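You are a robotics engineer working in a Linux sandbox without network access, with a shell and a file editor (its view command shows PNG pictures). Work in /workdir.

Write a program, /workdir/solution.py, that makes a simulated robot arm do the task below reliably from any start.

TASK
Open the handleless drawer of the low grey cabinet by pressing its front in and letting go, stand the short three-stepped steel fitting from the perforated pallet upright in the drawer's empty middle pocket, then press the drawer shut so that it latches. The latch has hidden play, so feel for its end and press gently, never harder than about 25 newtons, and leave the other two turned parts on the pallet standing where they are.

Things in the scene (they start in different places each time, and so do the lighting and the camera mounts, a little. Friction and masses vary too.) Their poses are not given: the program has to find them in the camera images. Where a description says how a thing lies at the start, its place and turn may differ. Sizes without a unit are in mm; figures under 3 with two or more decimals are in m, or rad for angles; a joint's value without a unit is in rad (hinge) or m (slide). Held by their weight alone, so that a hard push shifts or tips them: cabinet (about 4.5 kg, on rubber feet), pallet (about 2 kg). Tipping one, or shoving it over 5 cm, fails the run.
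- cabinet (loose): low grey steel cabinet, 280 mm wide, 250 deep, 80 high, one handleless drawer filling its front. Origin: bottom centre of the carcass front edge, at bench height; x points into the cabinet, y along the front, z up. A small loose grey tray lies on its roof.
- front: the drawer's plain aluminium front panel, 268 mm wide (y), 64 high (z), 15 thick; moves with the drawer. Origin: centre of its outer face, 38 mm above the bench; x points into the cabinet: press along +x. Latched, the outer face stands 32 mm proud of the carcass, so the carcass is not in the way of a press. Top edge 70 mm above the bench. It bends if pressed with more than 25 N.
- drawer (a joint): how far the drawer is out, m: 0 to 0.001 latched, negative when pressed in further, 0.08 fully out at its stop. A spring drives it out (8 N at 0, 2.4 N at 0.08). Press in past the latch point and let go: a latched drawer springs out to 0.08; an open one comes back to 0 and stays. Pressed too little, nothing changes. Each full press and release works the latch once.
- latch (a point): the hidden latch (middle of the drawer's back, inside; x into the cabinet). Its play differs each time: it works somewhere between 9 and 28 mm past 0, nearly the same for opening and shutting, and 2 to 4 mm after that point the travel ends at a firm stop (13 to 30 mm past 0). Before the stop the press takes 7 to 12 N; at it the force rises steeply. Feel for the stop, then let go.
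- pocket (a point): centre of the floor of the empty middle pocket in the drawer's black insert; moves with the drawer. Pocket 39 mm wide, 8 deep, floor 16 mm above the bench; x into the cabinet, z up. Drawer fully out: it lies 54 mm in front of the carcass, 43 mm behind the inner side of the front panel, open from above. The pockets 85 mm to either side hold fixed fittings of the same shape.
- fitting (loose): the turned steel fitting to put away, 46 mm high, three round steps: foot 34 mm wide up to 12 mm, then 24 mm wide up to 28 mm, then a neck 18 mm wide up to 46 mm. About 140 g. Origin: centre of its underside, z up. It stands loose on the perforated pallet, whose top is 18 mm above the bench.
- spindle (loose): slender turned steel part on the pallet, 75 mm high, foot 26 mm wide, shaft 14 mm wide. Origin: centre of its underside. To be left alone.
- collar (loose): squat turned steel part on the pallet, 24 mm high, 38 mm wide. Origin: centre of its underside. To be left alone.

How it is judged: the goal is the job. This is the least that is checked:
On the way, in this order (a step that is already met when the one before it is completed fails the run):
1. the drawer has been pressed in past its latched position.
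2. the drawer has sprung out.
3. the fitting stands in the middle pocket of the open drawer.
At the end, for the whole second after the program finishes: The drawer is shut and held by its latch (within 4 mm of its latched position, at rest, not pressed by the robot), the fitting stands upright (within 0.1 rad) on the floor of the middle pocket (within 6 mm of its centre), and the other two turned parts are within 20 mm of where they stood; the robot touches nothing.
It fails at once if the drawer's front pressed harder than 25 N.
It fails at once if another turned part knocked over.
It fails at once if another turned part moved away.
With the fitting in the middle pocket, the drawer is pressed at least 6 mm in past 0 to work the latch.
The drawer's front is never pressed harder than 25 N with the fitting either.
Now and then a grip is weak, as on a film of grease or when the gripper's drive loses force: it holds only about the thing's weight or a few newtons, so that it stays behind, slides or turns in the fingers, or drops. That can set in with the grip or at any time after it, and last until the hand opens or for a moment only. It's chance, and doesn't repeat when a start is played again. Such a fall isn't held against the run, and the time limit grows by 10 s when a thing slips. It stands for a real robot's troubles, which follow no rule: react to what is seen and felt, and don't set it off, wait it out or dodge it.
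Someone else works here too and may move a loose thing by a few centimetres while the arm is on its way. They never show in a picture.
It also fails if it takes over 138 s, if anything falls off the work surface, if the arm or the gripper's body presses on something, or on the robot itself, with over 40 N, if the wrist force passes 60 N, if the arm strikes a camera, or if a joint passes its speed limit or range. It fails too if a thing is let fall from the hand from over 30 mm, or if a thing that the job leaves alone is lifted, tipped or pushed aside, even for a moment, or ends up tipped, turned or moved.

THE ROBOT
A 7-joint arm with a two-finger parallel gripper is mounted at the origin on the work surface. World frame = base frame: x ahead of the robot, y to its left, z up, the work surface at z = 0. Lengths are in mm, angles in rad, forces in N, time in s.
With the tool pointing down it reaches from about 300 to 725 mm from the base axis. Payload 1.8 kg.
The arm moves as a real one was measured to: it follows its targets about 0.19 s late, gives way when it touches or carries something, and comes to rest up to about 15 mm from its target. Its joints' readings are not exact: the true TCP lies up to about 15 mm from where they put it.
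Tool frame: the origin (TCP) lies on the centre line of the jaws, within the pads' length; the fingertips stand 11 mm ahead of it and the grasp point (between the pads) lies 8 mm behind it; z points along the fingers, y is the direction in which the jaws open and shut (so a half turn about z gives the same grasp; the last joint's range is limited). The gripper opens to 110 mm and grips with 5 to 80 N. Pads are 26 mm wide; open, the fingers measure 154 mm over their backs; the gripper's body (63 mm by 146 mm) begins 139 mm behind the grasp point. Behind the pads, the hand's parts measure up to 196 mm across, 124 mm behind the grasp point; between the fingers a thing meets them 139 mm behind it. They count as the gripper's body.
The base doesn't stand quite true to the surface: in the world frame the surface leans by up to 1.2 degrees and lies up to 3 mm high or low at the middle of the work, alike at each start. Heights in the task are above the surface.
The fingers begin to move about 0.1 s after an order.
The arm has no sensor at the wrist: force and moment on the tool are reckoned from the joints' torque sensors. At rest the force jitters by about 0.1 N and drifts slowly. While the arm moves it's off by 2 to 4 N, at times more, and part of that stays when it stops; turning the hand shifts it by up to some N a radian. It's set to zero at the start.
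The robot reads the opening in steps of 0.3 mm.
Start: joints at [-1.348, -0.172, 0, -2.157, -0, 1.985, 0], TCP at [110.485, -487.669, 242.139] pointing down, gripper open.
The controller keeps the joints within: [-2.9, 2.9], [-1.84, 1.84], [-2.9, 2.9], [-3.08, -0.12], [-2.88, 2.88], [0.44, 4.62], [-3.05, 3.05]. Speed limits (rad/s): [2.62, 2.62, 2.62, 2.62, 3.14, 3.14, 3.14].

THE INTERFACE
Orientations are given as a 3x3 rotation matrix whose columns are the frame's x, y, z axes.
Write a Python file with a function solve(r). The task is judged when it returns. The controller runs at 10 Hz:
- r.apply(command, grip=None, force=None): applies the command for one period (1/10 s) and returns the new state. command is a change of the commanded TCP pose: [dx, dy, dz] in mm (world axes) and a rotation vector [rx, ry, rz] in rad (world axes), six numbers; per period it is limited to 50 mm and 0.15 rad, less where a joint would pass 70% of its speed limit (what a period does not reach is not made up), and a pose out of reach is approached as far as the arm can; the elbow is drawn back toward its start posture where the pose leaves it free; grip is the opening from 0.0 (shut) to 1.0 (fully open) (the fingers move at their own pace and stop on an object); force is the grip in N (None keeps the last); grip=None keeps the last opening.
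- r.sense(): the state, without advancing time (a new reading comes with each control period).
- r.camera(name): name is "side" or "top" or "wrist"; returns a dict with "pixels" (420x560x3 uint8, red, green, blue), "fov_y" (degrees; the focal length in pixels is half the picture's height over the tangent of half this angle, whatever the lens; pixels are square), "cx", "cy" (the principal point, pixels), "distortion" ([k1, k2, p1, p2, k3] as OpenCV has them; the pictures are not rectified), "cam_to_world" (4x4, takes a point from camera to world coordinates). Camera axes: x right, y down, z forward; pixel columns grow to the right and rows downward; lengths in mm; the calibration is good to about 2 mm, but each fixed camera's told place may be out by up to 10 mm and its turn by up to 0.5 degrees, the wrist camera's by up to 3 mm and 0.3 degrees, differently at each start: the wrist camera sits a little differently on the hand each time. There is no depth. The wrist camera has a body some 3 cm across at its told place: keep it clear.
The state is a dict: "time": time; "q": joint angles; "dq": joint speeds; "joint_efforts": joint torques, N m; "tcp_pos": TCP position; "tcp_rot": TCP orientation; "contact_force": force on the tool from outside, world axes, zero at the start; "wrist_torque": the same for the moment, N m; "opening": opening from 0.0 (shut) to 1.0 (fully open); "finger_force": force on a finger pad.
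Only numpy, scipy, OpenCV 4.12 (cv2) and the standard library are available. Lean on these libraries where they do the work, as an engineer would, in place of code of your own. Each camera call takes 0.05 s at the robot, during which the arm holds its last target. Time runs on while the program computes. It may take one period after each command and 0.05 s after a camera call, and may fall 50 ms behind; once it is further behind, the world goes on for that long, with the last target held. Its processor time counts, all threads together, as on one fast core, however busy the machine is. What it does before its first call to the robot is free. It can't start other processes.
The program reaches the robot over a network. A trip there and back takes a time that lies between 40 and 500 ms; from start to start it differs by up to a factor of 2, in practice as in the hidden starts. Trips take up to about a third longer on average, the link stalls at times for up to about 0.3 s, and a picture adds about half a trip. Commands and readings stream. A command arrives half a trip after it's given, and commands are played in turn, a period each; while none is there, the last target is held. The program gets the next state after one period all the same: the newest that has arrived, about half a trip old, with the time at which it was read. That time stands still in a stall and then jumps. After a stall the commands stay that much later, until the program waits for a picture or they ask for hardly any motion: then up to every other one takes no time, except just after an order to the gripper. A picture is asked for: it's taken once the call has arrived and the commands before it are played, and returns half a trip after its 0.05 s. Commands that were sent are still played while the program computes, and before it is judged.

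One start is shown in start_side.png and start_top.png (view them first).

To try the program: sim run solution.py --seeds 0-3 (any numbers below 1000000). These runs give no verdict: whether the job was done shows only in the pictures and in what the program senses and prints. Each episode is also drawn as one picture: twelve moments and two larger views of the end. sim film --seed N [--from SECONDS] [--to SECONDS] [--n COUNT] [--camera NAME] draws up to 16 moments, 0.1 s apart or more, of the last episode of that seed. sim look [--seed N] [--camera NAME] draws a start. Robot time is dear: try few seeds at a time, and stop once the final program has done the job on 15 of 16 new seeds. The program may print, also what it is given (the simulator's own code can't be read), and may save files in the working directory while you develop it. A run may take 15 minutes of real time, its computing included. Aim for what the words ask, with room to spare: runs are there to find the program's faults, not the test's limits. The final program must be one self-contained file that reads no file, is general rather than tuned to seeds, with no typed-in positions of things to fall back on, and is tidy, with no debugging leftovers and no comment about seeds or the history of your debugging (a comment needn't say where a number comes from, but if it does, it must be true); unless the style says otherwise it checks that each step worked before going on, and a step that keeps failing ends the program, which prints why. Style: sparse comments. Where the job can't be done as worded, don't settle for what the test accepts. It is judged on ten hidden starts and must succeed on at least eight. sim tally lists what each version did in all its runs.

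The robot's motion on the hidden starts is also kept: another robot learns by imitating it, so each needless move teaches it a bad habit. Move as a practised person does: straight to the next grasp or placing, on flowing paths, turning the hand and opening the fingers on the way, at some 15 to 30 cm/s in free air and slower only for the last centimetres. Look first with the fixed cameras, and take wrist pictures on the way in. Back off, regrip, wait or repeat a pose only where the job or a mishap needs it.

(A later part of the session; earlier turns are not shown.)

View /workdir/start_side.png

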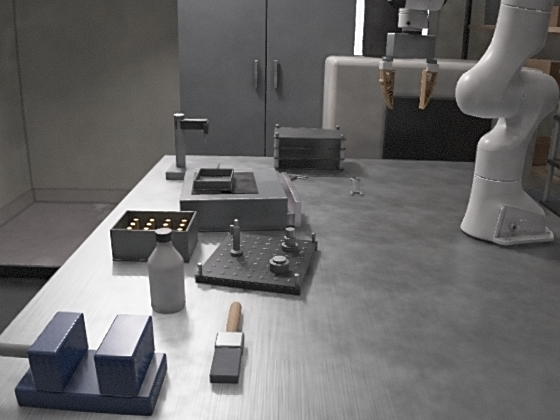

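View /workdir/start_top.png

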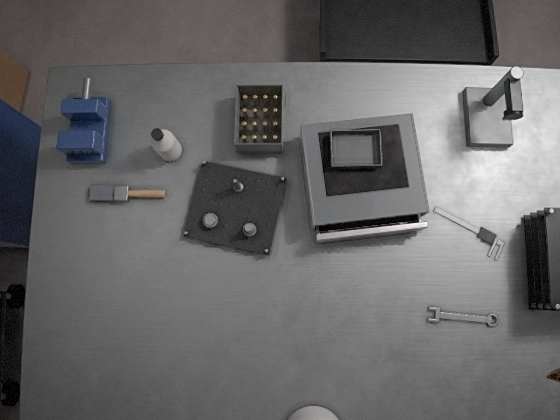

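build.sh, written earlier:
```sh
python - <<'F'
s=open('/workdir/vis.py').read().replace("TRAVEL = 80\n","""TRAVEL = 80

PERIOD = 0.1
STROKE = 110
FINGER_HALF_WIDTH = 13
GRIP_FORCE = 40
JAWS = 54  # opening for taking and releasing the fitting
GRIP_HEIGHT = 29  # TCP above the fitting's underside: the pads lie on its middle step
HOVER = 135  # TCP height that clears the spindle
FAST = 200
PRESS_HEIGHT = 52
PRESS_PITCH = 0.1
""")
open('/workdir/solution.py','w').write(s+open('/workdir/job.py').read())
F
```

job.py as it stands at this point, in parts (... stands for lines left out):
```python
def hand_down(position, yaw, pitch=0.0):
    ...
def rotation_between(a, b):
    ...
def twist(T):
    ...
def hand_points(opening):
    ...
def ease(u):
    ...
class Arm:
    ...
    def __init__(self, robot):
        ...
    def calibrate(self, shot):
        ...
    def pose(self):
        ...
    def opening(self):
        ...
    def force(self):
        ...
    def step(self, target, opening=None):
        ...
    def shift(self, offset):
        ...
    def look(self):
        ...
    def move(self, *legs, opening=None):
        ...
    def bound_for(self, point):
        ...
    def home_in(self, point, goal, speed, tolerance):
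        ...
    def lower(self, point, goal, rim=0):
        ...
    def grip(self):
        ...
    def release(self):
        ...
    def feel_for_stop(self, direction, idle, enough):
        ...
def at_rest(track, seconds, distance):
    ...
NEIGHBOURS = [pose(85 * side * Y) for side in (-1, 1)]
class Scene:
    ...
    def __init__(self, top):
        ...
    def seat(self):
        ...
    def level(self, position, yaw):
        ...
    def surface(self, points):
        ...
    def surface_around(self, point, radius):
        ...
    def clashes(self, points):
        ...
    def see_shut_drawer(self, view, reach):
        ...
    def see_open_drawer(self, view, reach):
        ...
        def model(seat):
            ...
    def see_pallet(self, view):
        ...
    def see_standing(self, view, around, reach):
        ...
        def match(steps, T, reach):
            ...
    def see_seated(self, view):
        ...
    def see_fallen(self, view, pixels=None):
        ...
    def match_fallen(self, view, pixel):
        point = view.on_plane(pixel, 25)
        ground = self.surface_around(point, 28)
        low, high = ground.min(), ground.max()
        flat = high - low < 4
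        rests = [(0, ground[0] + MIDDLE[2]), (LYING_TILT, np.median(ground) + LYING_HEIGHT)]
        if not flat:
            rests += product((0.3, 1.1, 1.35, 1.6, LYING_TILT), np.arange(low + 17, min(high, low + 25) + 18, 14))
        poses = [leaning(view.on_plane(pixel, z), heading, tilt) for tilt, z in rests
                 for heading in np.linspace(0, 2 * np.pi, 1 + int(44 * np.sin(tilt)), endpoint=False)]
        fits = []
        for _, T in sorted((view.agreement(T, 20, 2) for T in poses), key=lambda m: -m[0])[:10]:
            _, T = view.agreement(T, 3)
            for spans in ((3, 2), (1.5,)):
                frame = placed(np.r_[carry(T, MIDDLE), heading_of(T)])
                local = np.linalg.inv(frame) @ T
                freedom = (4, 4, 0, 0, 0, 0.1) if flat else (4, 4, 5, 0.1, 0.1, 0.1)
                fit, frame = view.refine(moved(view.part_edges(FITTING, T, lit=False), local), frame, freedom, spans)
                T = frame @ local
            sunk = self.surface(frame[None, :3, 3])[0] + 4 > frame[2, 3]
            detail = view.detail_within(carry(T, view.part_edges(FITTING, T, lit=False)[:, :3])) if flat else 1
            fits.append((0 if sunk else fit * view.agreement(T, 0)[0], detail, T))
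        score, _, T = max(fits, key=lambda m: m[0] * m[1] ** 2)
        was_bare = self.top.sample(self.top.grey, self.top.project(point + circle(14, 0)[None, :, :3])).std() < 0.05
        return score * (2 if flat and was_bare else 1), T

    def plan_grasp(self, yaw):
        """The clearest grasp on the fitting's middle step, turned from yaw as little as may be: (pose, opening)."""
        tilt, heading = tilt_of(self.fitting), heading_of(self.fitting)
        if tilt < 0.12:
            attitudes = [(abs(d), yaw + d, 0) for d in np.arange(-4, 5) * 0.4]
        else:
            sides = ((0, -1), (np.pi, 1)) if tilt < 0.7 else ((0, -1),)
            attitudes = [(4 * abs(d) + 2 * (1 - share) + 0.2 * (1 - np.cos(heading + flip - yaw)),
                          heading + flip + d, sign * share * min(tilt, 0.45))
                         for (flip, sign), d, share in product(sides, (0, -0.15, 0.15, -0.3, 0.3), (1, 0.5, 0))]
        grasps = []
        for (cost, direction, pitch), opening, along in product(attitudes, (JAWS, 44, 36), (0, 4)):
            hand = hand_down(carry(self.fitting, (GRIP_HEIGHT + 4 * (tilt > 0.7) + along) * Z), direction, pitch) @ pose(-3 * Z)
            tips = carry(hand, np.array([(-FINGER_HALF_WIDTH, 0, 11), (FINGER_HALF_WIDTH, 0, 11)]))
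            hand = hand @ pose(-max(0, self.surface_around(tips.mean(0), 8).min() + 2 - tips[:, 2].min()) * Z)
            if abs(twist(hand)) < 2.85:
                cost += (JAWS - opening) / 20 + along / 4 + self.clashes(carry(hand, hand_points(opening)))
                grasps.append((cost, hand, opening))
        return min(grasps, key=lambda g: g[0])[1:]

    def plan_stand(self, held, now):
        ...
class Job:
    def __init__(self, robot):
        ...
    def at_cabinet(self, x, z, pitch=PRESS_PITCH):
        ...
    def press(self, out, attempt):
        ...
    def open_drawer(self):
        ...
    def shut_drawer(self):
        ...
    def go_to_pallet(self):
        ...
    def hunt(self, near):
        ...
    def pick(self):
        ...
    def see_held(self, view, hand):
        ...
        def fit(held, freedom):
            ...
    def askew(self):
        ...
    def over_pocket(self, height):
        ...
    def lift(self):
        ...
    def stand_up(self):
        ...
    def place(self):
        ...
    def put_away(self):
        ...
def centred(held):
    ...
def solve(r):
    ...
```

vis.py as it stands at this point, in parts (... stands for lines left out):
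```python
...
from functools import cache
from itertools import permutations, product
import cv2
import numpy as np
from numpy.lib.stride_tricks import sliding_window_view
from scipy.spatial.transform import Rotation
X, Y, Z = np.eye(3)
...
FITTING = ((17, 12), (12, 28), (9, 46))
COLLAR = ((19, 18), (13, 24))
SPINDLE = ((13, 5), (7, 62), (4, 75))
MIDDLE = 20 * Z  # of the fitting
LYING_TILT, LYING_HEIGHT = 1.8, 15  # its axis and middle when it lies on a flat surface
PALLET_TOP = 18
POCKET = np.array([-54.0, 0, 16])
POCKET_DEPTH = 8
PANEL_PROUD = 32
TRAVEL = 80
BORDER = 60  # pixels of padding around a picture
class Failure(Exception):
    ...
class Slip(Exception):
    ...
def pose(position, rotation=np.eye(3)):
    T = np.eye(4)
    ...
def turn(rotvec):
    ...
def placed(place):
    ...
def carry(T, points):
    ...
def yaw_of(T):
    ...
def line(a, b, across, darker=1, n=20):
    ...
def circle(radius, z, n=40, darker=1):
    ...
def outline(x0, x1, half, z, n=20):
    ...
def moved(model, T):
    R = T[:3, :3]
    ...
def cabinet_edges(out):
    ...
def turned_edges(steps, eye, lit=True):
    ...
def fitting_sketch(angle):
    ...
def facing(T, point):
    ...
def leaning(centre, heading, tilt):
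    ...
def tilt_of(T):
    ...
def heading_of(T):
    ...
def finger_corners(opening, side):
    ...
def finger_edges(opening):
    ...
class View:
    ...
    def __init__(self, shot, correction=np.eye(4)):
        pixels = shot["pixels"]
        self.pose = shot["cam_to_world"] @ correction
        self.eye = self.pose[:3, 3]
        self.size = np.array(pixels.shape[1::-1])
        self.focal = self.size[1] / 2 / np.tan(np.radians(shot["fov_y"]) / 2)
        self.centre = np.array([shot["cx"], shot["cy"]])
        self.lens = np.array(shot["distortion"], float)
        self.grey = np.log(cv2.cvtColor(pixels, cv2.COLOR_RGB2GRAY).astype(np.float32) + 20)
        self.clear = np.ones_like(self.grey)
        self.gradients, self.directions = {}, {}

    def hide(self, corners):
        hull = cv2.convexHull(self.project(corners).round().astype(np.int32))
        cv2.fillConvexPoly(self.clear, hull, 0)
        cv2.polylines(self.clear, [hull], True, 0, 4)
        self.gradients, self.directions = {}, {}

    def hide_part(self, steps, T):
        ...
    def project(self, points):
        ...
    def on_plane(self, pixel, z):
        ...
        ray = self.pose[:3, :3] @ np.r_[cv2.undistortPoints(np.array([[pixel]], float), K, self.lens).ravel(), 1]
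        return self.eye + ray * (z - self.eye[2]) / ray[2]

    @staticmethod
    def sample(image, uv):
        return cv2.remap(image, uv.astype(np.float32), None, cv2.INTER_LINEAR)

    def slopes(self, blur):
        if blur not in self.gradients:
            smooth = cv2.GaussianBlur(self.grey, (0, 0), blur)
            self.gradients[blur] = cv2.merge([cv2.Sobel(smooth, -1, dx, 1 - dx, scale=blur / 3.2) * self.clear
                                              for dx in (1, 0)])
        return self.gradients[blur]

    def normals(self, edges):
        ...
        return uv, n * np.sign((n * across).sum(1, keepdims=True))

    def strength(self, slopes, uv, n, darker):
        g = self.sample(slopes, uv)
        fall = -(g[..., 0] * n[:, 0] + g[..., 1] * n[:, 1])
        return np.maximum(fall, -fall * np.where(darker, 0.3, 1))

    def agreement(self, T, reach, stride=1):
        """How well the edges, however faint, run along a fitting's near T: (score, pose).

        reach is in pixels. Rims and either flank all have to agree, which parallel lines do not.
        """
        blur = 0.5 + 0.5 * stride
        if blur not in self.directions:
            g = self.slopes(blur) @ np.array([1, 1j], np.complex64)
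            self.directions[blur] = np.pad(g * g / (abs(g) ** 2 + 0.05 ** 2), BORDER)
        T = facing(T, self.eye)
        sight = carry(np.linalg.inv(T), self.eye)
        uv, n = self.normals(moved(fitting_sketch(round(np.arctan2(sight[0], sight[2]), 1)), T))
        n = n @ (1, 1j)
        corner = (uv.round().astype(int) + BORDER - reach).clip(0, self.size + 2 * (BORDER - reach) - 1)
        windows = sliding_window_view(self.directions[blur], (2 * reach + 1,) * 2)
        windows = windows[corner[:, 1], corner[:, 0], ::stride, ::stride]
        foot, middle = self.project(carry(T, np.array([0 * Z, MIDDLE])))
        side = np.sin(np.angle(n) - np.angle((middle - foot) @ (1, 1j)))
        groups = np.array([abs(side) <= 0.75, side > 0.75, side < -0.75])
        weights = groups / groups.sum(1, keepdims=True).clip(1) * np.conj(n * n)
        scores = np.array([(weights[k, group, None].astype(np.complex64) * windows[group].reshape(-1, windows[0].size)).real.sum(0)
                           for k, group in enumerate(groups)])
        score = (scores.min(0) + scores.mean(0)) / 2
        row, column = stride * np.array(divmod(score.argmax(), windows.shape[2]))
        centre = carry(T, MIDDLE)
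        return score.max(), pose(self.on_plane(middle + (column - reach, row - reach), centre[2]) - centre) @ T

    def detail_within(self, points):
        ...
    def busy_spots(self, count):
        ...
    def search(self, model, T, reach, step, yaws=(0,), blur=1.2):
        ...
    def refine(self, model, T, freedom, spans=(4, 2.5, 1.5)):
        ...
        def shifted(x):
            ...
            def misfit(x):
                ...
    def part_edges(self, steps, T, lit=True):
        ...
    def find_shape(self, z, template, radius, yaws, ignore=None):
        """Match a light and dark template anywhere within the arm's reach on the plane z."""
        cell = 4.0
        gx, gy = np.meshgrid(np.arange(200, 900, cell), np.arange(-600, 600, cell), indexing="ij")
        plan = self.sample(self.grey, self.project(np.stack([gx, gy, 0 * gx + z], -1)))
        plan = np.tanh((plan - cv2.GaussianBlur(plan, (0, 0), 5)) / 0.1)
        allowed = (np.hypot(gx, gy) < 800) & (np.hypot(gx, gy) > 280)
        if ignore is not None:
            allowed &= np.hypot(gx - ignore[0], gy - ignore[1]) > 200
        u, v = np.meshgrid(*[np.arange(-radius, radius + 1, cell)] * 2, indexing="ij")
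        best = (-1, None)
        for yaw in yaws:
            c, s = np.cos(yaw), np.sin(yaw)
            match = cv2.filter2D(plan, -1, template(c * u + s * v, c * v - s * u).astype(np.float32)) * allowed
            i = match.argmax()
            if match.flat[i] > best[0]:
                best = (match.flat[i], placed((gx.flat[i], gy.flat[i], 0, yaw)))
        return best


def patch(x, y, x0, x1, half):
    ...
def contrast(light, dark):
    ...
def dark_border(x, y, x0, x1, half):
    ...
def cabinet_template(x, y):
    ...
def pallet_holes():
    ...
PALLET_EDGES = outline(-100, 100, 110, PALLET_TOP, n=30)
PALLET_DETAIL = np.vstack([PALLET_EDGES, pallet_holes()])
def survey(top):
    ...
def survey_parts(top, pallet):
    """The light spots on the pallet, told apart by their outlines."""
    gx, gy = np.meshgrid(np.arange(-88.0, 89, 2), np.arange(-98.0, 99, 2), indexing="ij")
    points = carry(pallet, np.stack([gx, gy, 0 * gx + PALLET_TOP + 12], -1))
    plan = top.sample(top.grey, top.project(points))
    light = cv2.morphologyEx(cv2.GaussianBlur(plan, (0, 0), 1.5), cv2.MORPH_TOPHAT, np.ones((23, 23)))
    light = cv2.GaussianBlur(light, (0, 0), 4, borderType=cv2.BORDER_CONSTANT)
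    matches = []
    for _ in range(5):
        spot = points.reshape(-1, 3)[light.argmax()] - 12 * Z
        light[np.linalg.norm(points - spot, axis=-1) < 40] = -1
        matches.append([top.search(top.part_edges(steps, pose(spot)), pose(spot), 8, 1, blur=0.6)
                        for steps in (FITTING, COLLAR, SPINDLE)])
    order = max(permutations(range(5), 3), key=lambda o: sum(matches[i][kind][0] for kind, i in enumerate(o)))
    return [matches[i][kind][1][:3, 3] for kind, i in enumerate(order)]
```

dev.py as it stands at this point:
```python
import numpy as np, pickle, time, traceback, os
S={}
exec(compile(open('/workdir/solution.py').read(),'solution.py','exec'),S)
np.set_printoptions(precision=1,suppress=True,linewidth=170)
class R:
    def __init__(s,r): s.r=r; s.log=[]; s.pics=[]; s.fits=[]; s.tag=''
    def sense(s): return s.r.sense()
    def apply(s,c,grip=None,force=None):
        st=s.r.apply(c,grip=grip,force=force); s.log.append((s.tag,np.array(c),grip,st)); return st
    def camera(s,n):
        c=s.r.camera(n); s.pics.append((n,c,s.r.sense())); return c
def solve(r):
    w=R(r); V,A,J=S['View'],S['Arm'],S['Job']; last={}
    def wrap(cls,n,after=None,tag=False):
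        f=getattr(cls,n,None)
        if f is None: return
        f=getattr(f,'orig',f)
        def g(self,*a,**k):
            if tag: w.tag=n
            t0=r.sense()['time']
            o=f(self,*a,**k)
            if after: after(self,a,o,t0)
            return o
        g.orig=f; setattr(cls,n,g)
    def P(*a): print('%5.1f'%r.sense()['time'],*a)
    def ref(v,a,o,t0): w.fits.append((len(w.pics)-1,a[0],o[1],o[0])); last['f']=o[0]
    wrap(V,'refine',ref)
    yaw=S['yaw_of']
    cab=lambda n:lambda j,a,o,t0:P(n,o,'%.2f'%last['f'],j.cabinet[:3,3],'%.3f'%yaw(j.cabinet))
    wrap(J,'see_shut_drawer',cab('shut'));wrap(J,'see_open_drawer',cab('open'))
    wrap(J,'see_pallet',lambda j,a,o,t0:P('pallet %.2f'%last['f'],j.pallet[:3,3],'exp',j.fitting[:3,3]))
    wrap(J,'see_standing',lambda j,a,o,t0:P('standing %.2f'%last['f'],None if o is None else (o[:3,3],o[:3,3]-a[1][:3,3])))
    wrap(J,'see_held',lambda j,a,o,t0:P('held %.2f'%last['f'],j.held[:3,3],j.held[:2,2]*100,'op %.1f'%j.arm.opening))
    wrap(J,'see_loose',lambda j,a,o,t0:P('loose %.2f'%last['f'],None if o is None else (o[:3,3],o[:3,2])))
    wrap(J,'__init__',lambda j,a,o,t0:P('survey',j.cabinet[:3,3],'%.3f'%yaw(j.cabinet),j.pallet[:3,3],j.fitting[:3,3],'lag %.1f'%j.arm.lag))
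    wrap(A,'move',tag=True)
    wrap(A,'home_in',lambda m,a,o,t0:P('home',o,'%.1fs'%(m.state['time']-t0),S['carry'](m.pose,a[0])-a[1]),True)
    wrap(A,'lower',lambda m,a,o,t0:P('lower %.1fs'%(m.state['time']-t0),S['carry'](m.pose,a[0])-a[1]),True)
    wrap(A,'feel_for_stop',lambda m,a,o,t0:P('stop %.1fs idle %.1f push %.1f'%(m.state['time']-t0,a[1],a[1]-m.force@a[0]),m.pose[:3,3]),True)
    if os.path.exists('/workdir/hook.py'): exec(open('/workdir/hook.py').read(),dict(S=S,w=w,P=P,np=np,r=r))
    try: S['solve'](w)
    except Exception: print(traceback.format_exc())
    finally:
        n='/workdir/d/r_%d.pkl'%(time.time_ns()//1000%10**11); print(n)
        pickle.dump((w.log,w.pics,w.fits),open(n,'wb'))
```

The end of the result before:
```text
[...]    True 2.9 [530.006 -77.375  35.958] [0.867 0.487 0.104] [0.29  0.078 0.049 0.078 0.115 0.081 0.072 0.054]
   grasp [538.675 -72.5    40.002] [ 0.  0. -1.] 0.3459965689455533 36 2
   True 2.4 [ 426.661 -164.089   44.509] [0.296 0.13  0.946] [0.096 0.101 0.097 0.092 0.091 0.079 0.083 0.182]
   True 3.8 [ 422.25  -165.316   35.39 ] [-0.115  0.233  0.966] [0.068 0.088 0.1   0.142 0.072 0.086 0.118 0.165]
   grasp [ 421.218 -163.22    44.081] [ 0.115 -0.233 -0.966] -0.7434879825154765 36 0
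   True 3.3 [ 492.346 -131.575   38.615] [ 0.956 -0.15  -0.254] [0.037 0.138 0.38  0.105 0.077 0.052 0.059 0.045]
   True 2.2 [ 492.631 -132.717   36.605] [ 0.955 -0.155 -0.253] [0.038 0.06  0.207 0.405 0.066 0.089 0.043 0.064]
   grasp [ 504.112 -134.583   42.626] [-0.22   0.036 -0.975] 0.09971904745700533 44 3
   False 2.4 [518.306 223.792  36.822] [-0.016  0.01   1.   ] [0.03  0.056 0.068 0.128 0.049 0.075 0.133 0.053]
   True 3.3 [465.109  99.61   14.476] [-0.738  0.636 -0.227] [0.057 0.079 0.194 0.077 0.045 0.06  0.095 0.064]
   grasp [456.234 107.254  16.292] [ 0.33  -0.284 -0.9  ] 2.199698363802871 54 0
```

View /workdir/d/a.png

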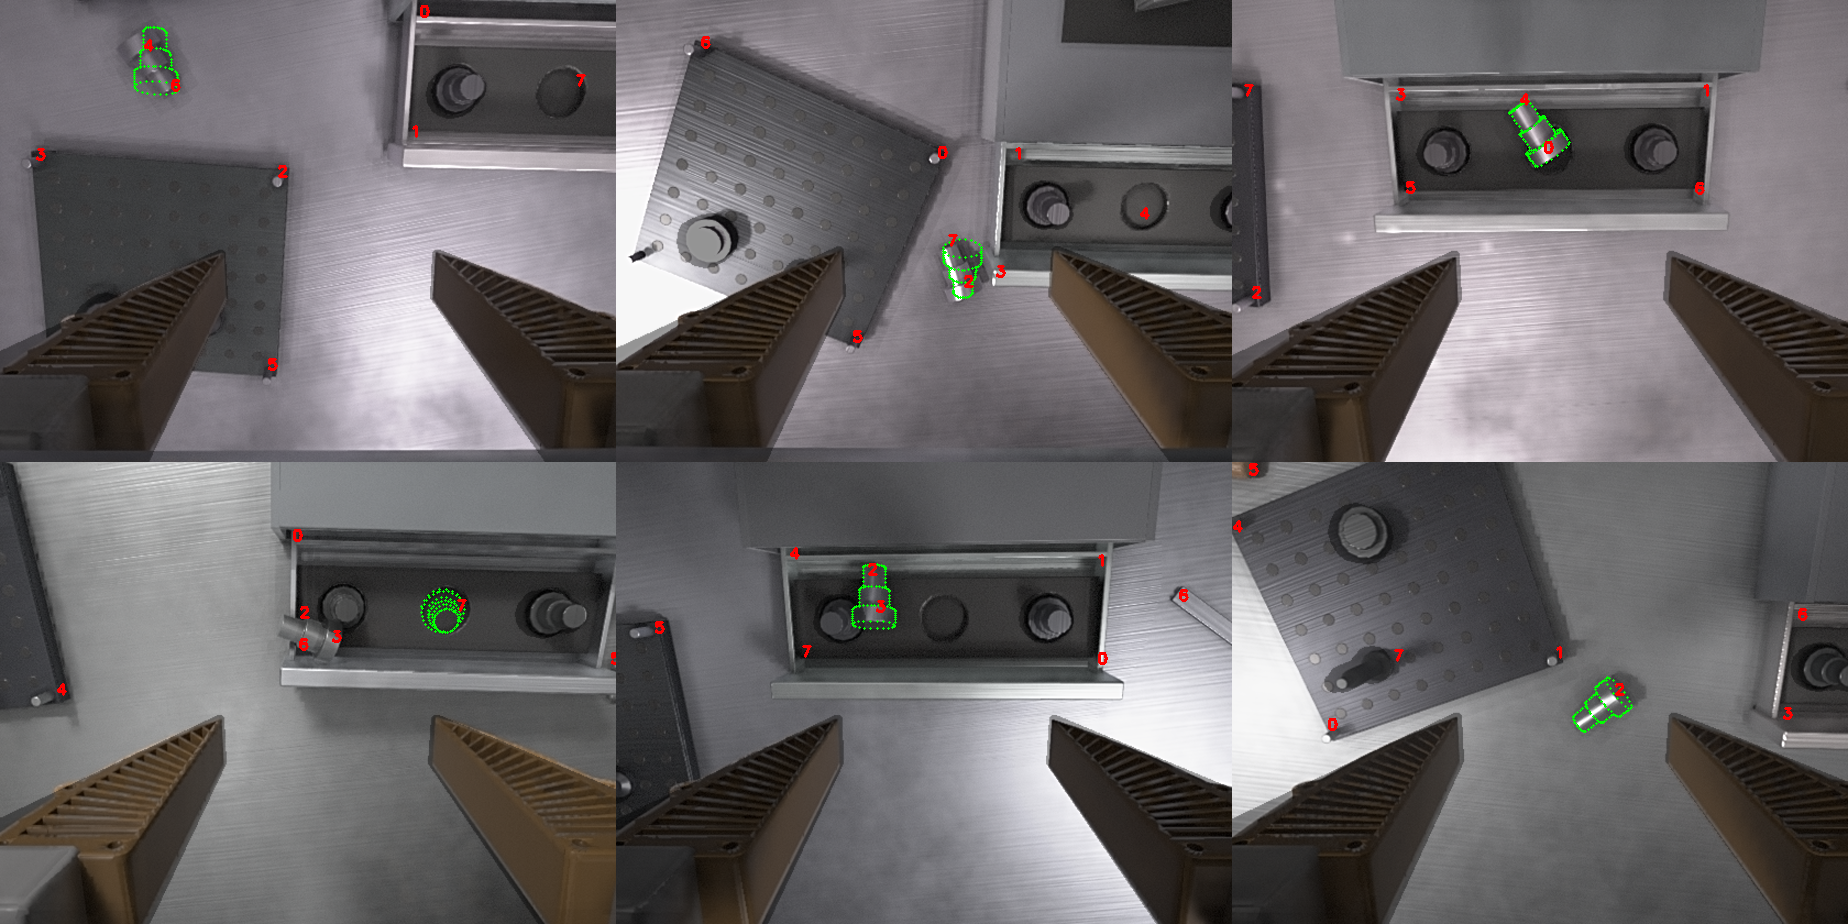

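```bash
cd /workdir; python - <<'E'
s=open('job.py').read()
def rep(a,b,new):
    global s
    i=s.index(a);j=s.index(b,i);s=s[:i]+new+s[j:]
rep('        fits = []\n        for _, T in sorted','            for spans','''        starts, fits = [], []
        for _, T in sorted((view.agreement(T, 22) for T in poses), key=lambda m: -m[0])[:60]:
            if len(starts) < 10 and all(np.linalg.norm((T - other)[:3, 2:] * (30, 1)) > 11 for other in starts):
                starts.append(T)
        for T in starts:
''')
s=s.replace("m[0] * m[1] ** 2","m[0] * m[1] ** 0.7").replace("fits.append((0 if sunk else","fits.append((0 if sunk or self.is_bare_pocket(view, T) else")
s=s.replace('''    def plan_grasp''','''    def is_bare_pocket(self, view, T):
        """Whether a match at the pocket is as dark as the insert around it."""
        def grey(points):
            return np.median(view.sample(view.grey, view.project(points[None])))

        body = carry(T, np.vstack([circle(5, z, 8)[:, :3] for z in (12, 28, 40, 46)]))
        return (np.linalg.norm((carry(T, MIDDLE) - self.seat[:3, 3])[:2]) < 30
                and grey(body) < grey(carry(self.seat, circle(28, POCKET_DEPTH)[:, :3])) + 0.12)

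    def plan_grasp''')
open('job.py','w').write(s)
s=open('vis.py').read()
rep("    def agreement",'        T = facing','''    def agreement(self, T, reach):
        """How well the edges, however faint, run along a fitting's near T: (score, pose).

        reach is in pixels. Rims and either flank all have to agree, which parallel lines do not.
        """
        if self.directions is None:
            g = self.slopes(0.9)[..., 0] + 1j * self.slopes(0.9)[..., 1]
            self.directions = np.pad(g * g / (abs(g) ** 2 + 0.06 ** 2), BORDER).astype(np.complex64)
''')
rep("        windows = sliding","        foot, middle",'''        windows = sliding_window_view(self.directions, (2 * reach + 1,) * 2)
''')
rep("        groups = np.array","        centre = carry",'''        scores = np.zeros((3, 2 * reach + 1, 2 * reach + 1))
        for total, group in zip(scores, (abs(side) <= 0.75, side > 0.75, side < -0.75)):
            weights = np.conj(n[group] ** 2).astype(np.complex64) / max(group.sum(), 1)
            total += np.einsum("n,nij->ij", weights, windows[corner[group, 1], corner[group, 0]]).real
        score = (scores.min(0) + scores.mean(0)) / 2
        row, column = divmod(score.argmax(), 2 * reach + 1)
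''')
s=s.replace("self.directions = {}, {}","self.directions = {}, None")
open('vis.py','w').write(s)
E
sh build.sh; python t4.py | grep -v -E "pallet|stand"
```

View /workdir/d/a.png

```text
   True 4.8 [648.873 135.012  14.222] [-0.92  -0.319 -0.227] [0.    0.07  0.065 0.078 0.038 0.212 0.107 0.   ]
   True 4.4 [649.392 133.158  14.192] [-0.938 -0.262 -0.227] [0.048 0.    0.056 0.038 0.157 0.086 0.115 0.   ]
   grasp [638.195 129.368  16.396] [ 0.366  0.236 -0.9  ] -2.769301534612874 54 0
   True 5.9 [444.375 -20.464  14.597] [-0.924 -0.307 -0.227] [0.069 0.063 0.297 0.077 0.087 0.    0.299 0.164]
   True 4.3 [441.305 -16.652  20.464] [ 0.928  0.273 -0.254] [0.07  0.074 0.302 0.126 0.    0.078 0.13  0.268]
   grasp [455.384 -12.112  19.614] [-0.362 -0.241 -0.9  ] 0.6124732069521714 36 0
   True 5.0 [530.699 -76.035  37.506] [0.866 0.471 0.168] [0.338 0.214 0.072 0.053 0.058 0.047 0.072 0.048]
   True 6.0 [530.378 -77.098  35.589] [0.866 0.481 0.138] [0.287 0.075 0.035 0.053 0.124 0.074 0.071 0.049]
   grasp [539.033 -72.285  39.973] [ 0.  0. -1.] 0.34074736288639196 36 3
   True 6.1 [420.014 -56.651  38.988] [0.431 0.887 0.163] [0.063 0.156 0.083 0.145 0.091 0.069 0.095 0.   ]
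   True 4.9 [420.345 -57.379  36.96 ] [0.428 0.892 0.144] [0.067 0.118 0.169 0.153 0.074 0.072 0.128 0.   ]
   grasp [426.631 -44.286  41.897] [-0.097 -0.201 -0.975] 1.226593862739258 36 5
   True 5.0 [ 492.393 -131.504   38.556] [ 0.955 -0.155 -0.253] [0.054 0.119 0.373 0.077 0.065 0.048 0.044 0.048]
   True 4.5 [ 492.623 -132.711   36.616] [ 0.955 -0.155 -0.253] [0.084 0.076 0.207 0.402 0.066 0.067 0.082 0.059]
   grasp [ 504.103 -134.57    42.627] [-0.22   0.036 -0.975] 0.10027227126525329 44 3
   True 3.8 [471.615  86.848  14.464] [-0.888  0.399 -0.227] [0.045 0.052 0.059 0.186 0.054 0.088 0.112 0.049]
   True 3.8 [472.537  86.277  14.476] [-0.888  0.401 -0.227] [0.081 0.079 0.218 0.062 0.051 0.051 0.09  0.047]
   grasp [461.762  91.142  16.518] [ 0.396 -0.179 -0.9  ] 2.5226165608785927 54 0
```

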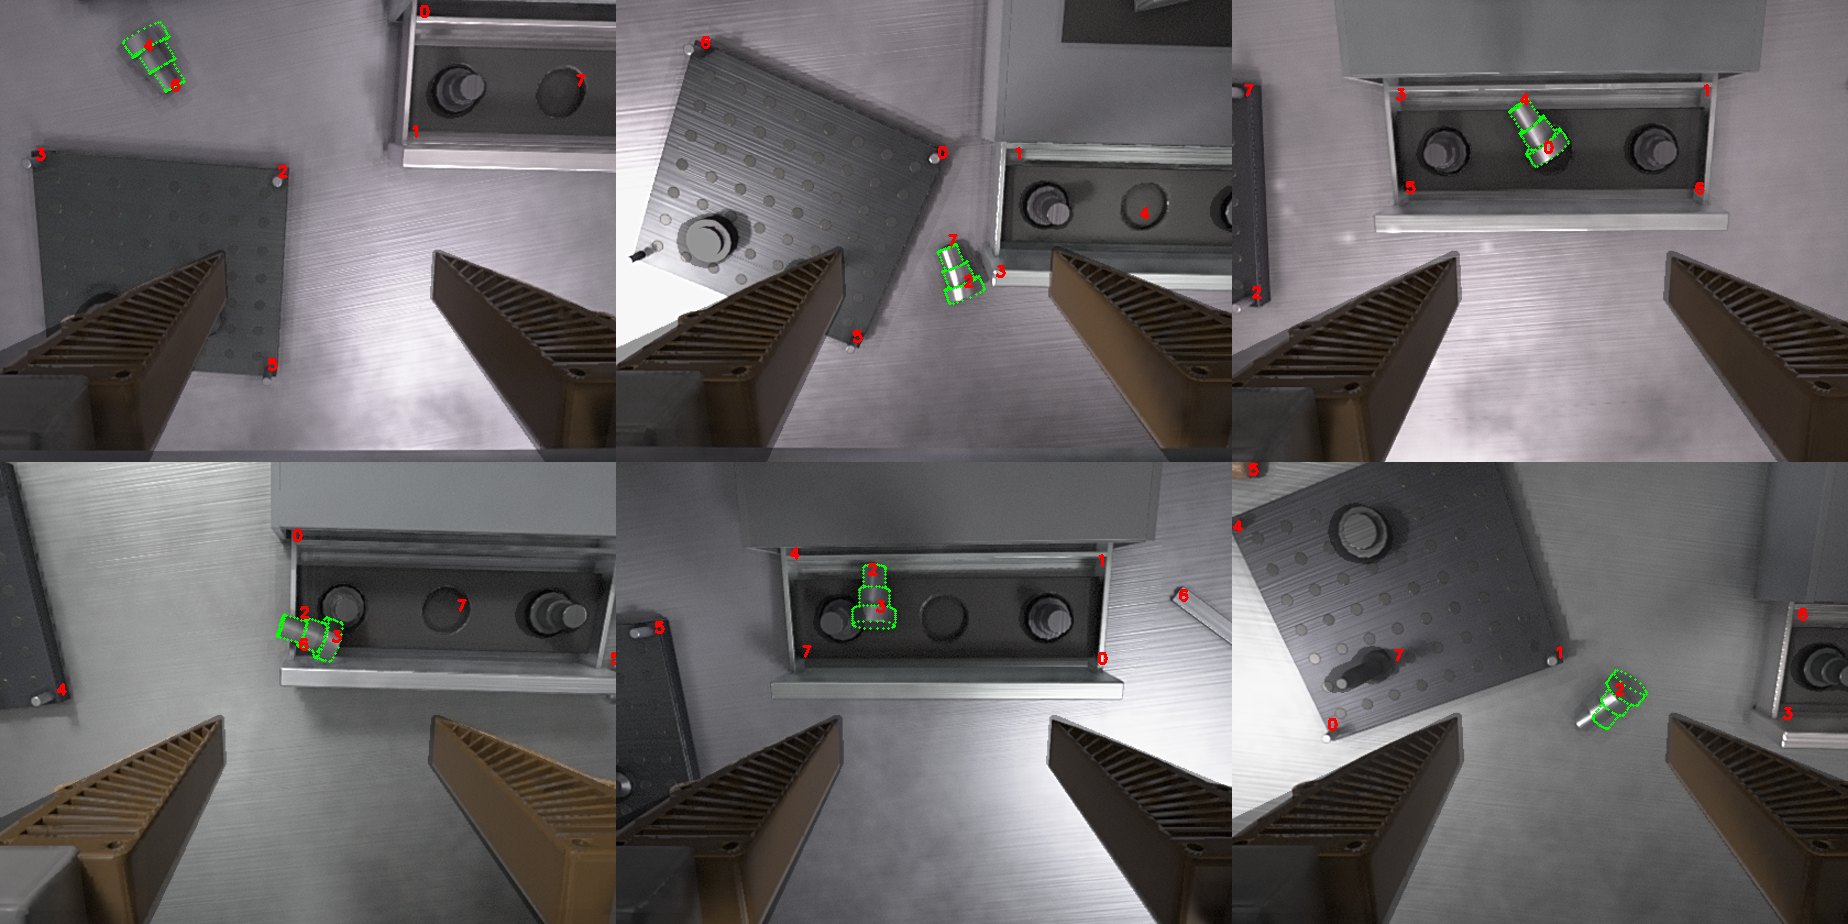

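```bash
cd /workdir; python - <<'E'
s=open('job.py').read()
def rep(a,b,new):
    global s
    i=s.index(a);j=s.index(b,i);s=s[:i]+new+s[j:]
rep("        was_bare =","    def is_bare_pocket",'''        ring = carry(T, MIDDLE) + circle(12, 0)[:, :3]
        on_bare_bench = self.surface(ring).max() < 12 and self.top.grey_at(ring).std() < 0.05
        return score * (2 if on_bare_bench else 1), T

''')
rep("        def grey(points)","        body =","")
rep("                and grey(body)","    def plan_grasp",'''                and np.median(view.grey_at(body)) < np.median(view.grey_at(insert)) + 0.12)

''')
s=s.replace("        return (np.linalg.norm((carry(T, MIDDLE) - self.seat","        insert = carry(self.seat, circle(28, POCKET_DEPTH)[:, :3])\n        return (np.linalg.norm((carry(T, MIDDLE) - self.seat")
s=s.replace('''        point = view.on_plane(pixel, 25)
        ground = self.surface_around(point, 28)''','''        ground = self.surface_around(view.on_plane(pixel, 25), 28)''')
open('job.py','w').write(s)
s=open('vis.py').read()
s=s.replace('''    def slopes(''','''    def grey_at(self, points):
        return self.sample(self.grey, self.project(np.array(points, ndmin=3)))

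    def slopes(''').replace("self.sample(self.grey, self.project(np.stack([gx, gy, 0 * gx + z], -1)))","self.grey_at(np.stack([gx, gy, 0 * gx + z], -1))").replace("top.sample(top.grey, top.project(points))","top.grey_at(points)")
open('vis.py','w').write(s)
s=open('dev.py').read()
rep("    cab=lambda","    wrap(A,'move'",'''    C=S['Scene']
    cab=lambda n:lambda j,a,o,t0:P(n,o,'%.2f'%last['f'],j.cabinet[:3,3],'%.3f'%yaw(j.cabinet))
    wrap(C,'see_shut_drawer',cab('shut'));wrap(C,'see_open_drawer',cab('open'))
    wrap(C,'see_pallet',lambda j,a,o,t0:P('pallet',j.pallet[:3,3],'exp',j.fitting[:3,3]))
    wrap(C,'see_standing',lambda j,a,o,t0:P('standing',o,[round(f[3],2) for f in w.fits[-2:]] if o else last['f'],j.fitting[:3,3],j.fitting[:3,3]-a[1]))
    wrap(C,'see_seated',lambda j,a,o,t0:P('SEATED' if o else 'unseated','tilt %.3f'%np.arccos(w.fits[-1][2][:3,2]@j.seat[:3,2])))
    wrap(J,'see_held',lambda j,a,o,t0:P('held %.2f'%a[0].agreement(a[1]@j.held,0)[0],j.held[:3,3],j.held[:2,2]*100,'op %.1f'%j.arm.opening))
    def fal(j,a,o,t0):
        P('FALLEN',o,S['carry'](j.fitting,S['MIDDLE']),j.fitting[:3,2]*100,np.array(last.pop('m',[]))*100)
        w.fits[:]=[f for f in w.fits if f[0]!=len(w.pics)-1]+[(len(w.pics)-1,a[0].part_edges(S['FITTING'],j.fitting,False),j.fitting,float(o))]
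    wrap(C,'see_fallen',fal);wrap(C,'match_fallen',lambda j,a,o,t0:last.setdefault('m',[]).append(o[0]))
    wrap(C,'plan_grasp',lambda j,a,o,t0:P('plan',o[0][:3,3],o[0][:3,2]*100,'tw %.2f'%S['twist'](o[0]),o[1]))
    wrap(C,'plan_stand',lambda j,a,o,t0:P('stand',o[:3,3],o[:3,2]*100,(o@a[0])[:3,2]*100))
    wrap(A,'grip',lambda m,a,o,t0:P('grip %.1f %.1f'%(m.opening,m.state['finger_force'])))
    wrap(J,'__init__',lambda j,a,o,t0:P('survey',j.scene.cabinet[:3,3],j.scene.pallet[:3,3],j.scene.fitting[:3,3],'lag %.1f'%j.arm.lag))
''')
open('dev.py','w').write(s)
E
cat > hook.py <<'E'
A=S['Arm']; st=getattr(A.step,'orig',A.step); n=[None]
def step(self,t,opening=None):
    if self.holding and n[0] is None:
        n[0]=[4,10,16,22,29][int(abs(self.overview.eye[0])*1000)%5]; P('FORCED drop at',n)
    if n[0] is not None:
        n[0]-=1
        if n[0]==0: opening=36
        if n[0]==-3: opening=0
    st(self,t,opening)
step.orig=st; A.step=step
E
sh build.sh; sim run dev.py --seeds 4-7 | grep -v -E "shut|survey|picture"
```

```text
seed 4: ran (59.19 s, 7.38 s of it while the program computed)
  peaks (forces smoothed over 0.04 s; joint_speed as a share of its limit): {'wrist_N': 18.02, 'joint_speed': 0.55}
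  printed:
      9.4 stop 4.1s idle 3.6 push 16.0 [ 589.  -187.5   50.6]
     11.5 open True 0.78 [ 606.2 -191.4    0.6] -0.224
     13.7 pallet [473.  183.7  -3.3] exp [519.4 171.3  15.6]
     13.7 standing True [np.float64(0.7), np.float64(0.39)] [519.7 169.1  15.6] [ 0.3 -2.2  0. ]
     13.8 plan [519.2 169.4  44.6] [   0.    0. -100.] tw -0.54 54
     14.7 standing True [np.float64(0.74), np.float64(0.43)] [519.5 169.5  15.7] [-0.2  0.4  0. ]
     16.6 home True 1.9s [ 0.7 -1.1  3.3]
     17.2 grip 19.2 40.0
     17.2 FORCED drop at [29]
     19.9 open True 0.85 [ 606.8 -192.6    2. ] -0.227
     20.0 held 0.14 [-1.4  0.7 32.9] [-4.7  0. ] op 19.2
     20.9 open True 0.87 [ 606.7 -192.5    1.8] -0.228
     21.0 held 0.15 [-1.7  0.7 33.8] [-4.7  0. ] op 19.2
     23.1 standing False 0.3638034309523597 [519.5 169.5  15.7] [-34.3 349.6  -1.1]
     23.1 unseated tilt 0.000
     23.1 standing False 0.0 [519.5 169.5  15.7] [0. 0. 0.]
     26.0 FALLEN True [ 569.5 -169.8   33.3] [83.4 52.5 17.2] [35.1 34.8  5.6  9.9  7.2 11.5  3.1  5.8]
     26.0 plan [ 577.9 -164.5   38.1] [   0.    0. -100.] tw 0.54 36
     27.7 FALLEN True [ 570.1 -169.6   34.1] [83.1 53.4 15.3] [43.]
     29.6 home True 1.9s [-0.1  0.3  3.5]
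     30.2 grip 19.2 39.8
     30.3 stand [ 406.9 -103.9   32.1] [ 22.   86.4 -45.4] [ 7.2 28.3 95.6]
     35.6 lower 2.3s [ 6.1  0.9 -2.2]
     39.1 standing False 0.22556047780089214 [ 411.6 -107.6   -2.7] [-142.2   72.6  -19.4]
     39.1 unseated tilt 0.000
     39.1 standing False 0.4024556526208897 [ 411.6 -107.6   -2.7] [0. 0. 0.]
     41.9 FALLEN True [ 417.7 -114.    17.7] [  0.   0. 100.] [ 6.3  8.4  8.1  6.6 34.3  5.8 19.9  7.3]
     42.0 plan [ 417.7 -114.    26.7] [   0.    0. -100.] tw 0.04 54
     45.0 standing True [np.float64(0.51), np.float64(0.29)] [ 418.9 -111.    -2.3] [1.2 3.  0. ]
     46.5 home True 1.5s [0.4 0.4 3.3]
     47.1 grip 19.0 40.0
     48.9 standing False 0.26103671247540194 [ 418.9 -111.    -2.3] [-135.    69.1  -19. ]
     48.9 unseated tilt 0.000
     48.9 standing True [np.float64(0.46), np.float64(0.34)] [ 419.6 -115.3   -2.3] [ 0.7 -4.3 -0. ]
     48.9 plan [ 419.1 -114.9   26.7] [   0.    0. -100.] tw 0.04 54
     50.2 standing True [np.float64(0.48), np.float64(0.31)] [ 420.1 -113.4   -2.3] [0.5 1.8 0. ]
     51.9 home True 1.7s [0.5 0.4 3.3]
     52.5 grip 15.6 40.0
     54.3 open True 0.85 [ 606.6 -192.7    1.7] -0.226
     54.4 held 0.16 [-7.8  0.5 41.5] [32.7  0. ] op 15.6
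     55.4 open True 0.73 [ 612.2 -185.1   -4.5] -0.179
     55.5 held 0.15 [-7.9  2.  59.4] [33.  0.] op 15.6
     56.4 open True 0.60 [ 608.1 -187.3   -1.8] -0.231
     56.4 held 0.11 [-1.5  3.4 59.6] [19.5  0. ] op 15.6
     57.2 open True 0.86 [ 608.7 -188.5    1.8] -0.222
     57.3 held 0.17 [ 9.4  4.  60.2] [-3.4  0. ] op 15.6
    Stopped: the fitting cannot be lined up with the pocket
    /workdir/d/r_19922899254.pkl
seed 5: ran (58.17 s, 4.67 s of it while the program computed)
  peaks (forces smoothed over 0.04 s; joint_speed as a share of its limit): {'wrist_N': 17.79, 'joint_speed': 0.51}
  printed:
      9.4 stop 3.8s idle 0.2 push 15.7 [ 511.  -180.6   49.7]
     11.6 open True 0.71 [ 537.3 -187.5    0.4] -0.138
     14.0 pallet [519.2 130.   -3.7] exp [562.8 111.1  15. ]
     14.0 standing True [np.float64(0.62), np.float64(0.31)] [562.5 108.5  15. ] [-0.3 -2.6  0. ]
     14.0 plan [562.2 108.8  44. ] [   0.    0. -100.] tw -0.33 54
     15.2 standing True [np.float64(0.68), np.float64(0.36)] [562.1 108.8  15. ] [-0.4  0.3  0. ]
     16.9 home True 1.7s [ 1.3 -0.4  3.1]
     17.6 grip 19.2 40.0
     17.6 FORCED drop at [10]
     20.6 standing False 0.3271927026837236 [562.1 108.8  15. ] [ 78.5 288.7  -0.7]
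     20.6 unseated tilt 0.000
     20.6 standing False 0.28307183897552257 [562.1 108.8  15. ] [0. 0. 0.]
     23.8 FALLEN True [563.   70.1  30.6] [ 16.6  96.  -22.7] [ 9.6  9.1  8.6  6.2  7.4 21.3 19.   8.2]
     23.9 plan [565.1  81.8  32.7] [ -7.4 -42.9 -90. ] tw 1.26 54
     27.4 FALLEN True [565.7  71.   30.6] [ 16.5  96.  -22.7] [32.7]
     31.9 home False 4.5s [ 3.3 -1.2  1.5]
     32.6 grip 19.7 42.1
     32.6 stand [306.2 147.9  28.8] [-38.8  80.2 -45.4] [-9.7 20.1 97.5]
     38.4 lower 2.5s [ 4.1  4.9 -5.4]
     42.1 standing False 0.0 [310.6 151.7  -6.1] [-173.   331.5  -21.8]
     42.1 unseated tilt 0.000
     42.1 standing True [np.float64(0.46), np.float64(0.39)] [320.2 150.5  -6.1] [ 9.6 -1.2  0. ]
     42.2 plan [320.  150.9  22.9] [   0.    0. -100.] tw -0.58 54
     46.3 standing False 0.3989290318490361 [320.2 150.5  -6.1] [0. 0. 0.]
     46.5 FALLEN True [317.9 155.8  14. ] [  0.   0. 100.] [30.7]
     48.1 home True 1.6s [-0.  -0.   3.4]
     48.8 grip 19.2 40.0
     52.0 open True 0.79 [ 538.  -188.3    1.1] -0.139
     52.0 held 0.18 [-10.   -0.9  30.2] [31.  0.] op 19.2
     53.2 open True 0.76 [ 539.4 -184.3    1.4] -0.137
     53.4 held 0.13 [-2.3  0.8 54.6] [5.6 0. ] op 19.2
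     54.4 open True 0.72 [ 539.  -185.2    0.8] -0.135
     54.4 held 0.09 [17.7 -0.7 53.5] [-35.   0.] op 19.2
     55.7 open True 0.85 [ 536.8 -190.4    1.4] -0.143
     55.8 held 0.09 [-4.4  1.2 56.2] [10.  0.] op 19.2
    Stopped: the fitting cannot be lined up with the pocket
    /workdir/d/r_19907580986.pkl
seed 6: ran (71.88 s, 5.13 s of it while the program computed)
  peaks (forces smoothed over 0.04 s; joint_speed as a share of its limit): {'wrist_N': 24.05, 'joint_speed': 0.35}
  printed:
      9.8 stop 4.0s idle -4.8 push 15.7 [544.6 -82.6  53.4]
     12.0 open True 0.79 [569.2 -87.7   3.8] -0.092
     14.6 pallet [522.3 288.3   0.1] exp [569.1 283.   18.8]
     14.6 standing True [np.float64(0.74), np.float64(0.41)] [569.3 280.9  18.9] [ 0.2 -2.1  0. ]
     14.7 plan [568.9 281.1  47.9] [   0.    0. -100.] tw -0.55 54
     15.7 standing True [np.float64(0.73), np.float64(0.4)] [568.8 281.6  18.9] [-0.5  0.6  0. ]
     18.5 home True 2.8s [ 1.5 -2.4  0.4]
     19.3 grip 19.0 40.0
     19.3 FORCED drop at [22]
     22.5 open True 0.87 [570.1 -89.3   4.7] -0.098
     22.6 held 0.55 [-0.4  1.6 54.9] [-3. -0.] op 35.9
     23.5 open True 0.87 [570.1 -89.2   4.9] -0.097
     23.6 held -0.02 [-15.1  -0.6  59.6] [33.4 -0. ] op 0.5
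     25.0 standing False 0.330447268280582 [568.8 281.6  18.9] [ 52.7 365.4  -1.2]
     25.0 unseated tilt 0.000
     25.0 standing False 0.0 [568.8 281.6  18.9] [0. 0. 0.]
     28.8 FALLEN True [516.9 -73.8  39. ] [ 8.2 99.7  0.9] [60.9 62.9  8.1  4.5 11.6  3.9 11.1  6.6]
     28.8 plan [517.7 -63.8  42. ] [   0.    0. -100.] tw 1.61 54
     32.3 FALLEN True [518.2 -75.4  35.2] [  8.2  98.2 -16.8] [34.5]
     36.8 home False 4.5s [2.2 0.1 6.6]
     37.5 grip 19.7 42.3
     37.5 stand [379.5 -19.   37.2] [  4.5  89.  -45.4] [ 2.9 58.5 81.1]
     42.6 lower 2.6s [  6.7   1.7 -11. ]
     46.2 standing False 0.3621738248161628 [385.3 -33.5   1.7] [-130.9   50.3  -18.4]
     46.2 unseated tilt 0.000
     46.2 standing True [np.float64(0.56), np.float64(0.36)] [392.9 -28.    1.7] [ 7.7  5.6 -0. ]
     46.2 plan [392.5 -27.8  30.7] [   0.    0. -100.] tw -0.03 54
     49.5 standing True [np.float64(0.47), np.float64(0.31)] [393.  -22.8   1.7] [ 0.   5.1 -0. ]
     51.1 home True 1.6s [0.1 0.1 3.1]
     51.8 grip 17.7 40.0
     53.7 open True 0.79 [569.6 -89.2   4.8] -0.096
     53.8 held 0.15 [-2.9  1.9 53.5] [ 9.5 -0. ] op 17.7
     54.7 open True 0.86 [569.7 -88.5   4.5] -0.096
     54.8 held 0.12 [-4.   2.5 77.4] [10.3  0. ] op 17.7
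     55.8 open True 0.81 [569.9 -87.6   4.5] -0.095
     55.8 held 0.16 [-4.7  2.2 79.4] [10.3  0. ] op 17.7
     56.8 open True 0.83 [569.9 -87.7   4.8] -0.095
     56.8 held 0.18 [-4.5  2.3 79.5] [10.  0.] op 17.7
     60.8 lower 4.0s [  2.8  -0.1 -16.8]
     62.5 open True 0.85 [569.8 -87.9   4.6] -0.094
     62.5 standing True [np.float64(0.68), np.float64(0.44)] [515.7 -83.4  19.7] [-0.1 -0.7  0. ]
     62.5 SEATED tilt 0.020
     68.5 stop 3.5s idle -4.6 push 15.7 [544. -87.  55.]
     70.4 open False 0.13 [569.8 -87.9   4.6] -0.094
    /workdir/d/r_19924157133.pkl
seed 7: ran (68.86 s, 4.51 s of it while the program computed)
  peaks (forces smoothed over 0.04 s; joint_speed as a share of its limit): {'wrist_N': 20.45, 'joint_speed': 0.54}
  printed:
      9.2 stop 3.7s idle -3.6 push 16.1 [ 449.8 -170.4   50.1]
     11.5 open True 0.78 [ 476.8 -176.7    1.1] -0.158
     14.7 pallet [492.2 284.8  -0.3] exp [448.  329.8  17.1]
     14.8 standing True [np.float64(0.74), np.float64(0.39)] [445.8 329.3  17.1] [-2.3 -0.5  0. ]
     14.8 plan [445.4 329.3  46.1] [   0.    0. -100.] tw -0.79 54
     15.9 standing True [np.float64(0.69), np.float64(0.34)] [445.7 329.6  17.1] [-0.1  0.3  0. ]
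     17.6 home True 1.7s [ 0.2 -0.9  3.3]
     18.4 grip 18.4 40.0
     18.4 FORCED drop at [10]
     22.0 standing False 0.0 [445.7 329.6  17.1] [ 22.4 497.8   0.7]
     22.0 unseated tilt 0.000
     22.0 standing False 0.1089978529291745 [445.7 329.6  17.1] [0. 0. 0.]
     25.4 FALLEN True [492.8 310.8  32.6] [ 48.8  84.3 -22.7] [13.1 49.8 13.7  6.4  8.6  7.   8.   9.2]
     25.4 plan [498.7 321.1  35. ] [-21.8 -37.6 -90. ] tw 0.47 36
     28.4 FALLEN True [494.7 312.3  32.6] [ 50.3  83.4 -22.7] [28.1]
     30.7 home True 2.3s [ 2.9  0.1 -0.1]
     31.4 grip 19.0 40.0
     31.5 stand [306.2 147.9  33.7] [-38.8  80.2 -45.4] [-10.2  21.1  97.2]
     37.4 lower 2.5s [ 5.   5.9 -4.3]
     41.2 standing False 0.0 [312.8 150.   -3. ] [-110.5  318.2  -19.3]
     41.2 unseated tilt 0.000
     41.2 standing True [np.float64(0.47), np.float64(0.39)] [320.1 153.1  -2.9] [7.3 3.2 0. ]
     41.2 plan [319.7 153.1  26. ] [   0.    0. -100.] tw -0.60 54
     45.6 standing True [np.float64(0.52), np.float64(0.35)] [317.7 158.7  -2.9] [-2.4  5.5  0. ]
     47.3 home True 1.7s [ 0.1 -0.1  3.1]
     48.1 grip 18.7 40.0
     51.1 open True 0.81 [ 477.5 -178.     2.4] -0.163
     51.2 held 0.13 [ 0.5  0.9 30.9] [-2.6  0. ] op 18.7
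     52.5 open True 0.77 [ 477.8 -177.4    1.5] -0.164
     52.6 held 0.13 [ 2.5  1.  45. ] [-16.8  -0. ] op 18.7
     53.6 open True 0.79 [ 477.7 -177.9    1.8] -0.165
     53.7 held 0.14 [ 2.6  1.  45.3] [-17.3  -0. ] op 18.7
     57.5 lower 3.8s [  0.5  -0.3 -13.7]
     59.4 open True 0.78 [ 477.4 -177.4    1.5] -0.160
     59.4 standing True [np.float64(0.64), np.float64(0.54)] [ 426.  -169.    16.8] [ 2.1 -0.2  0. ]
     59.5 SEATED tilt 0.034
     65.4 stop 3.4s idle -1.9 push 15.9 [ 448.5 -177.4   49.7]
     67.3 open False 0.11 [ 477.4 -177.4    1.5] -0.160
    /workdir/d/r_19928303233.pkl
4 run
```

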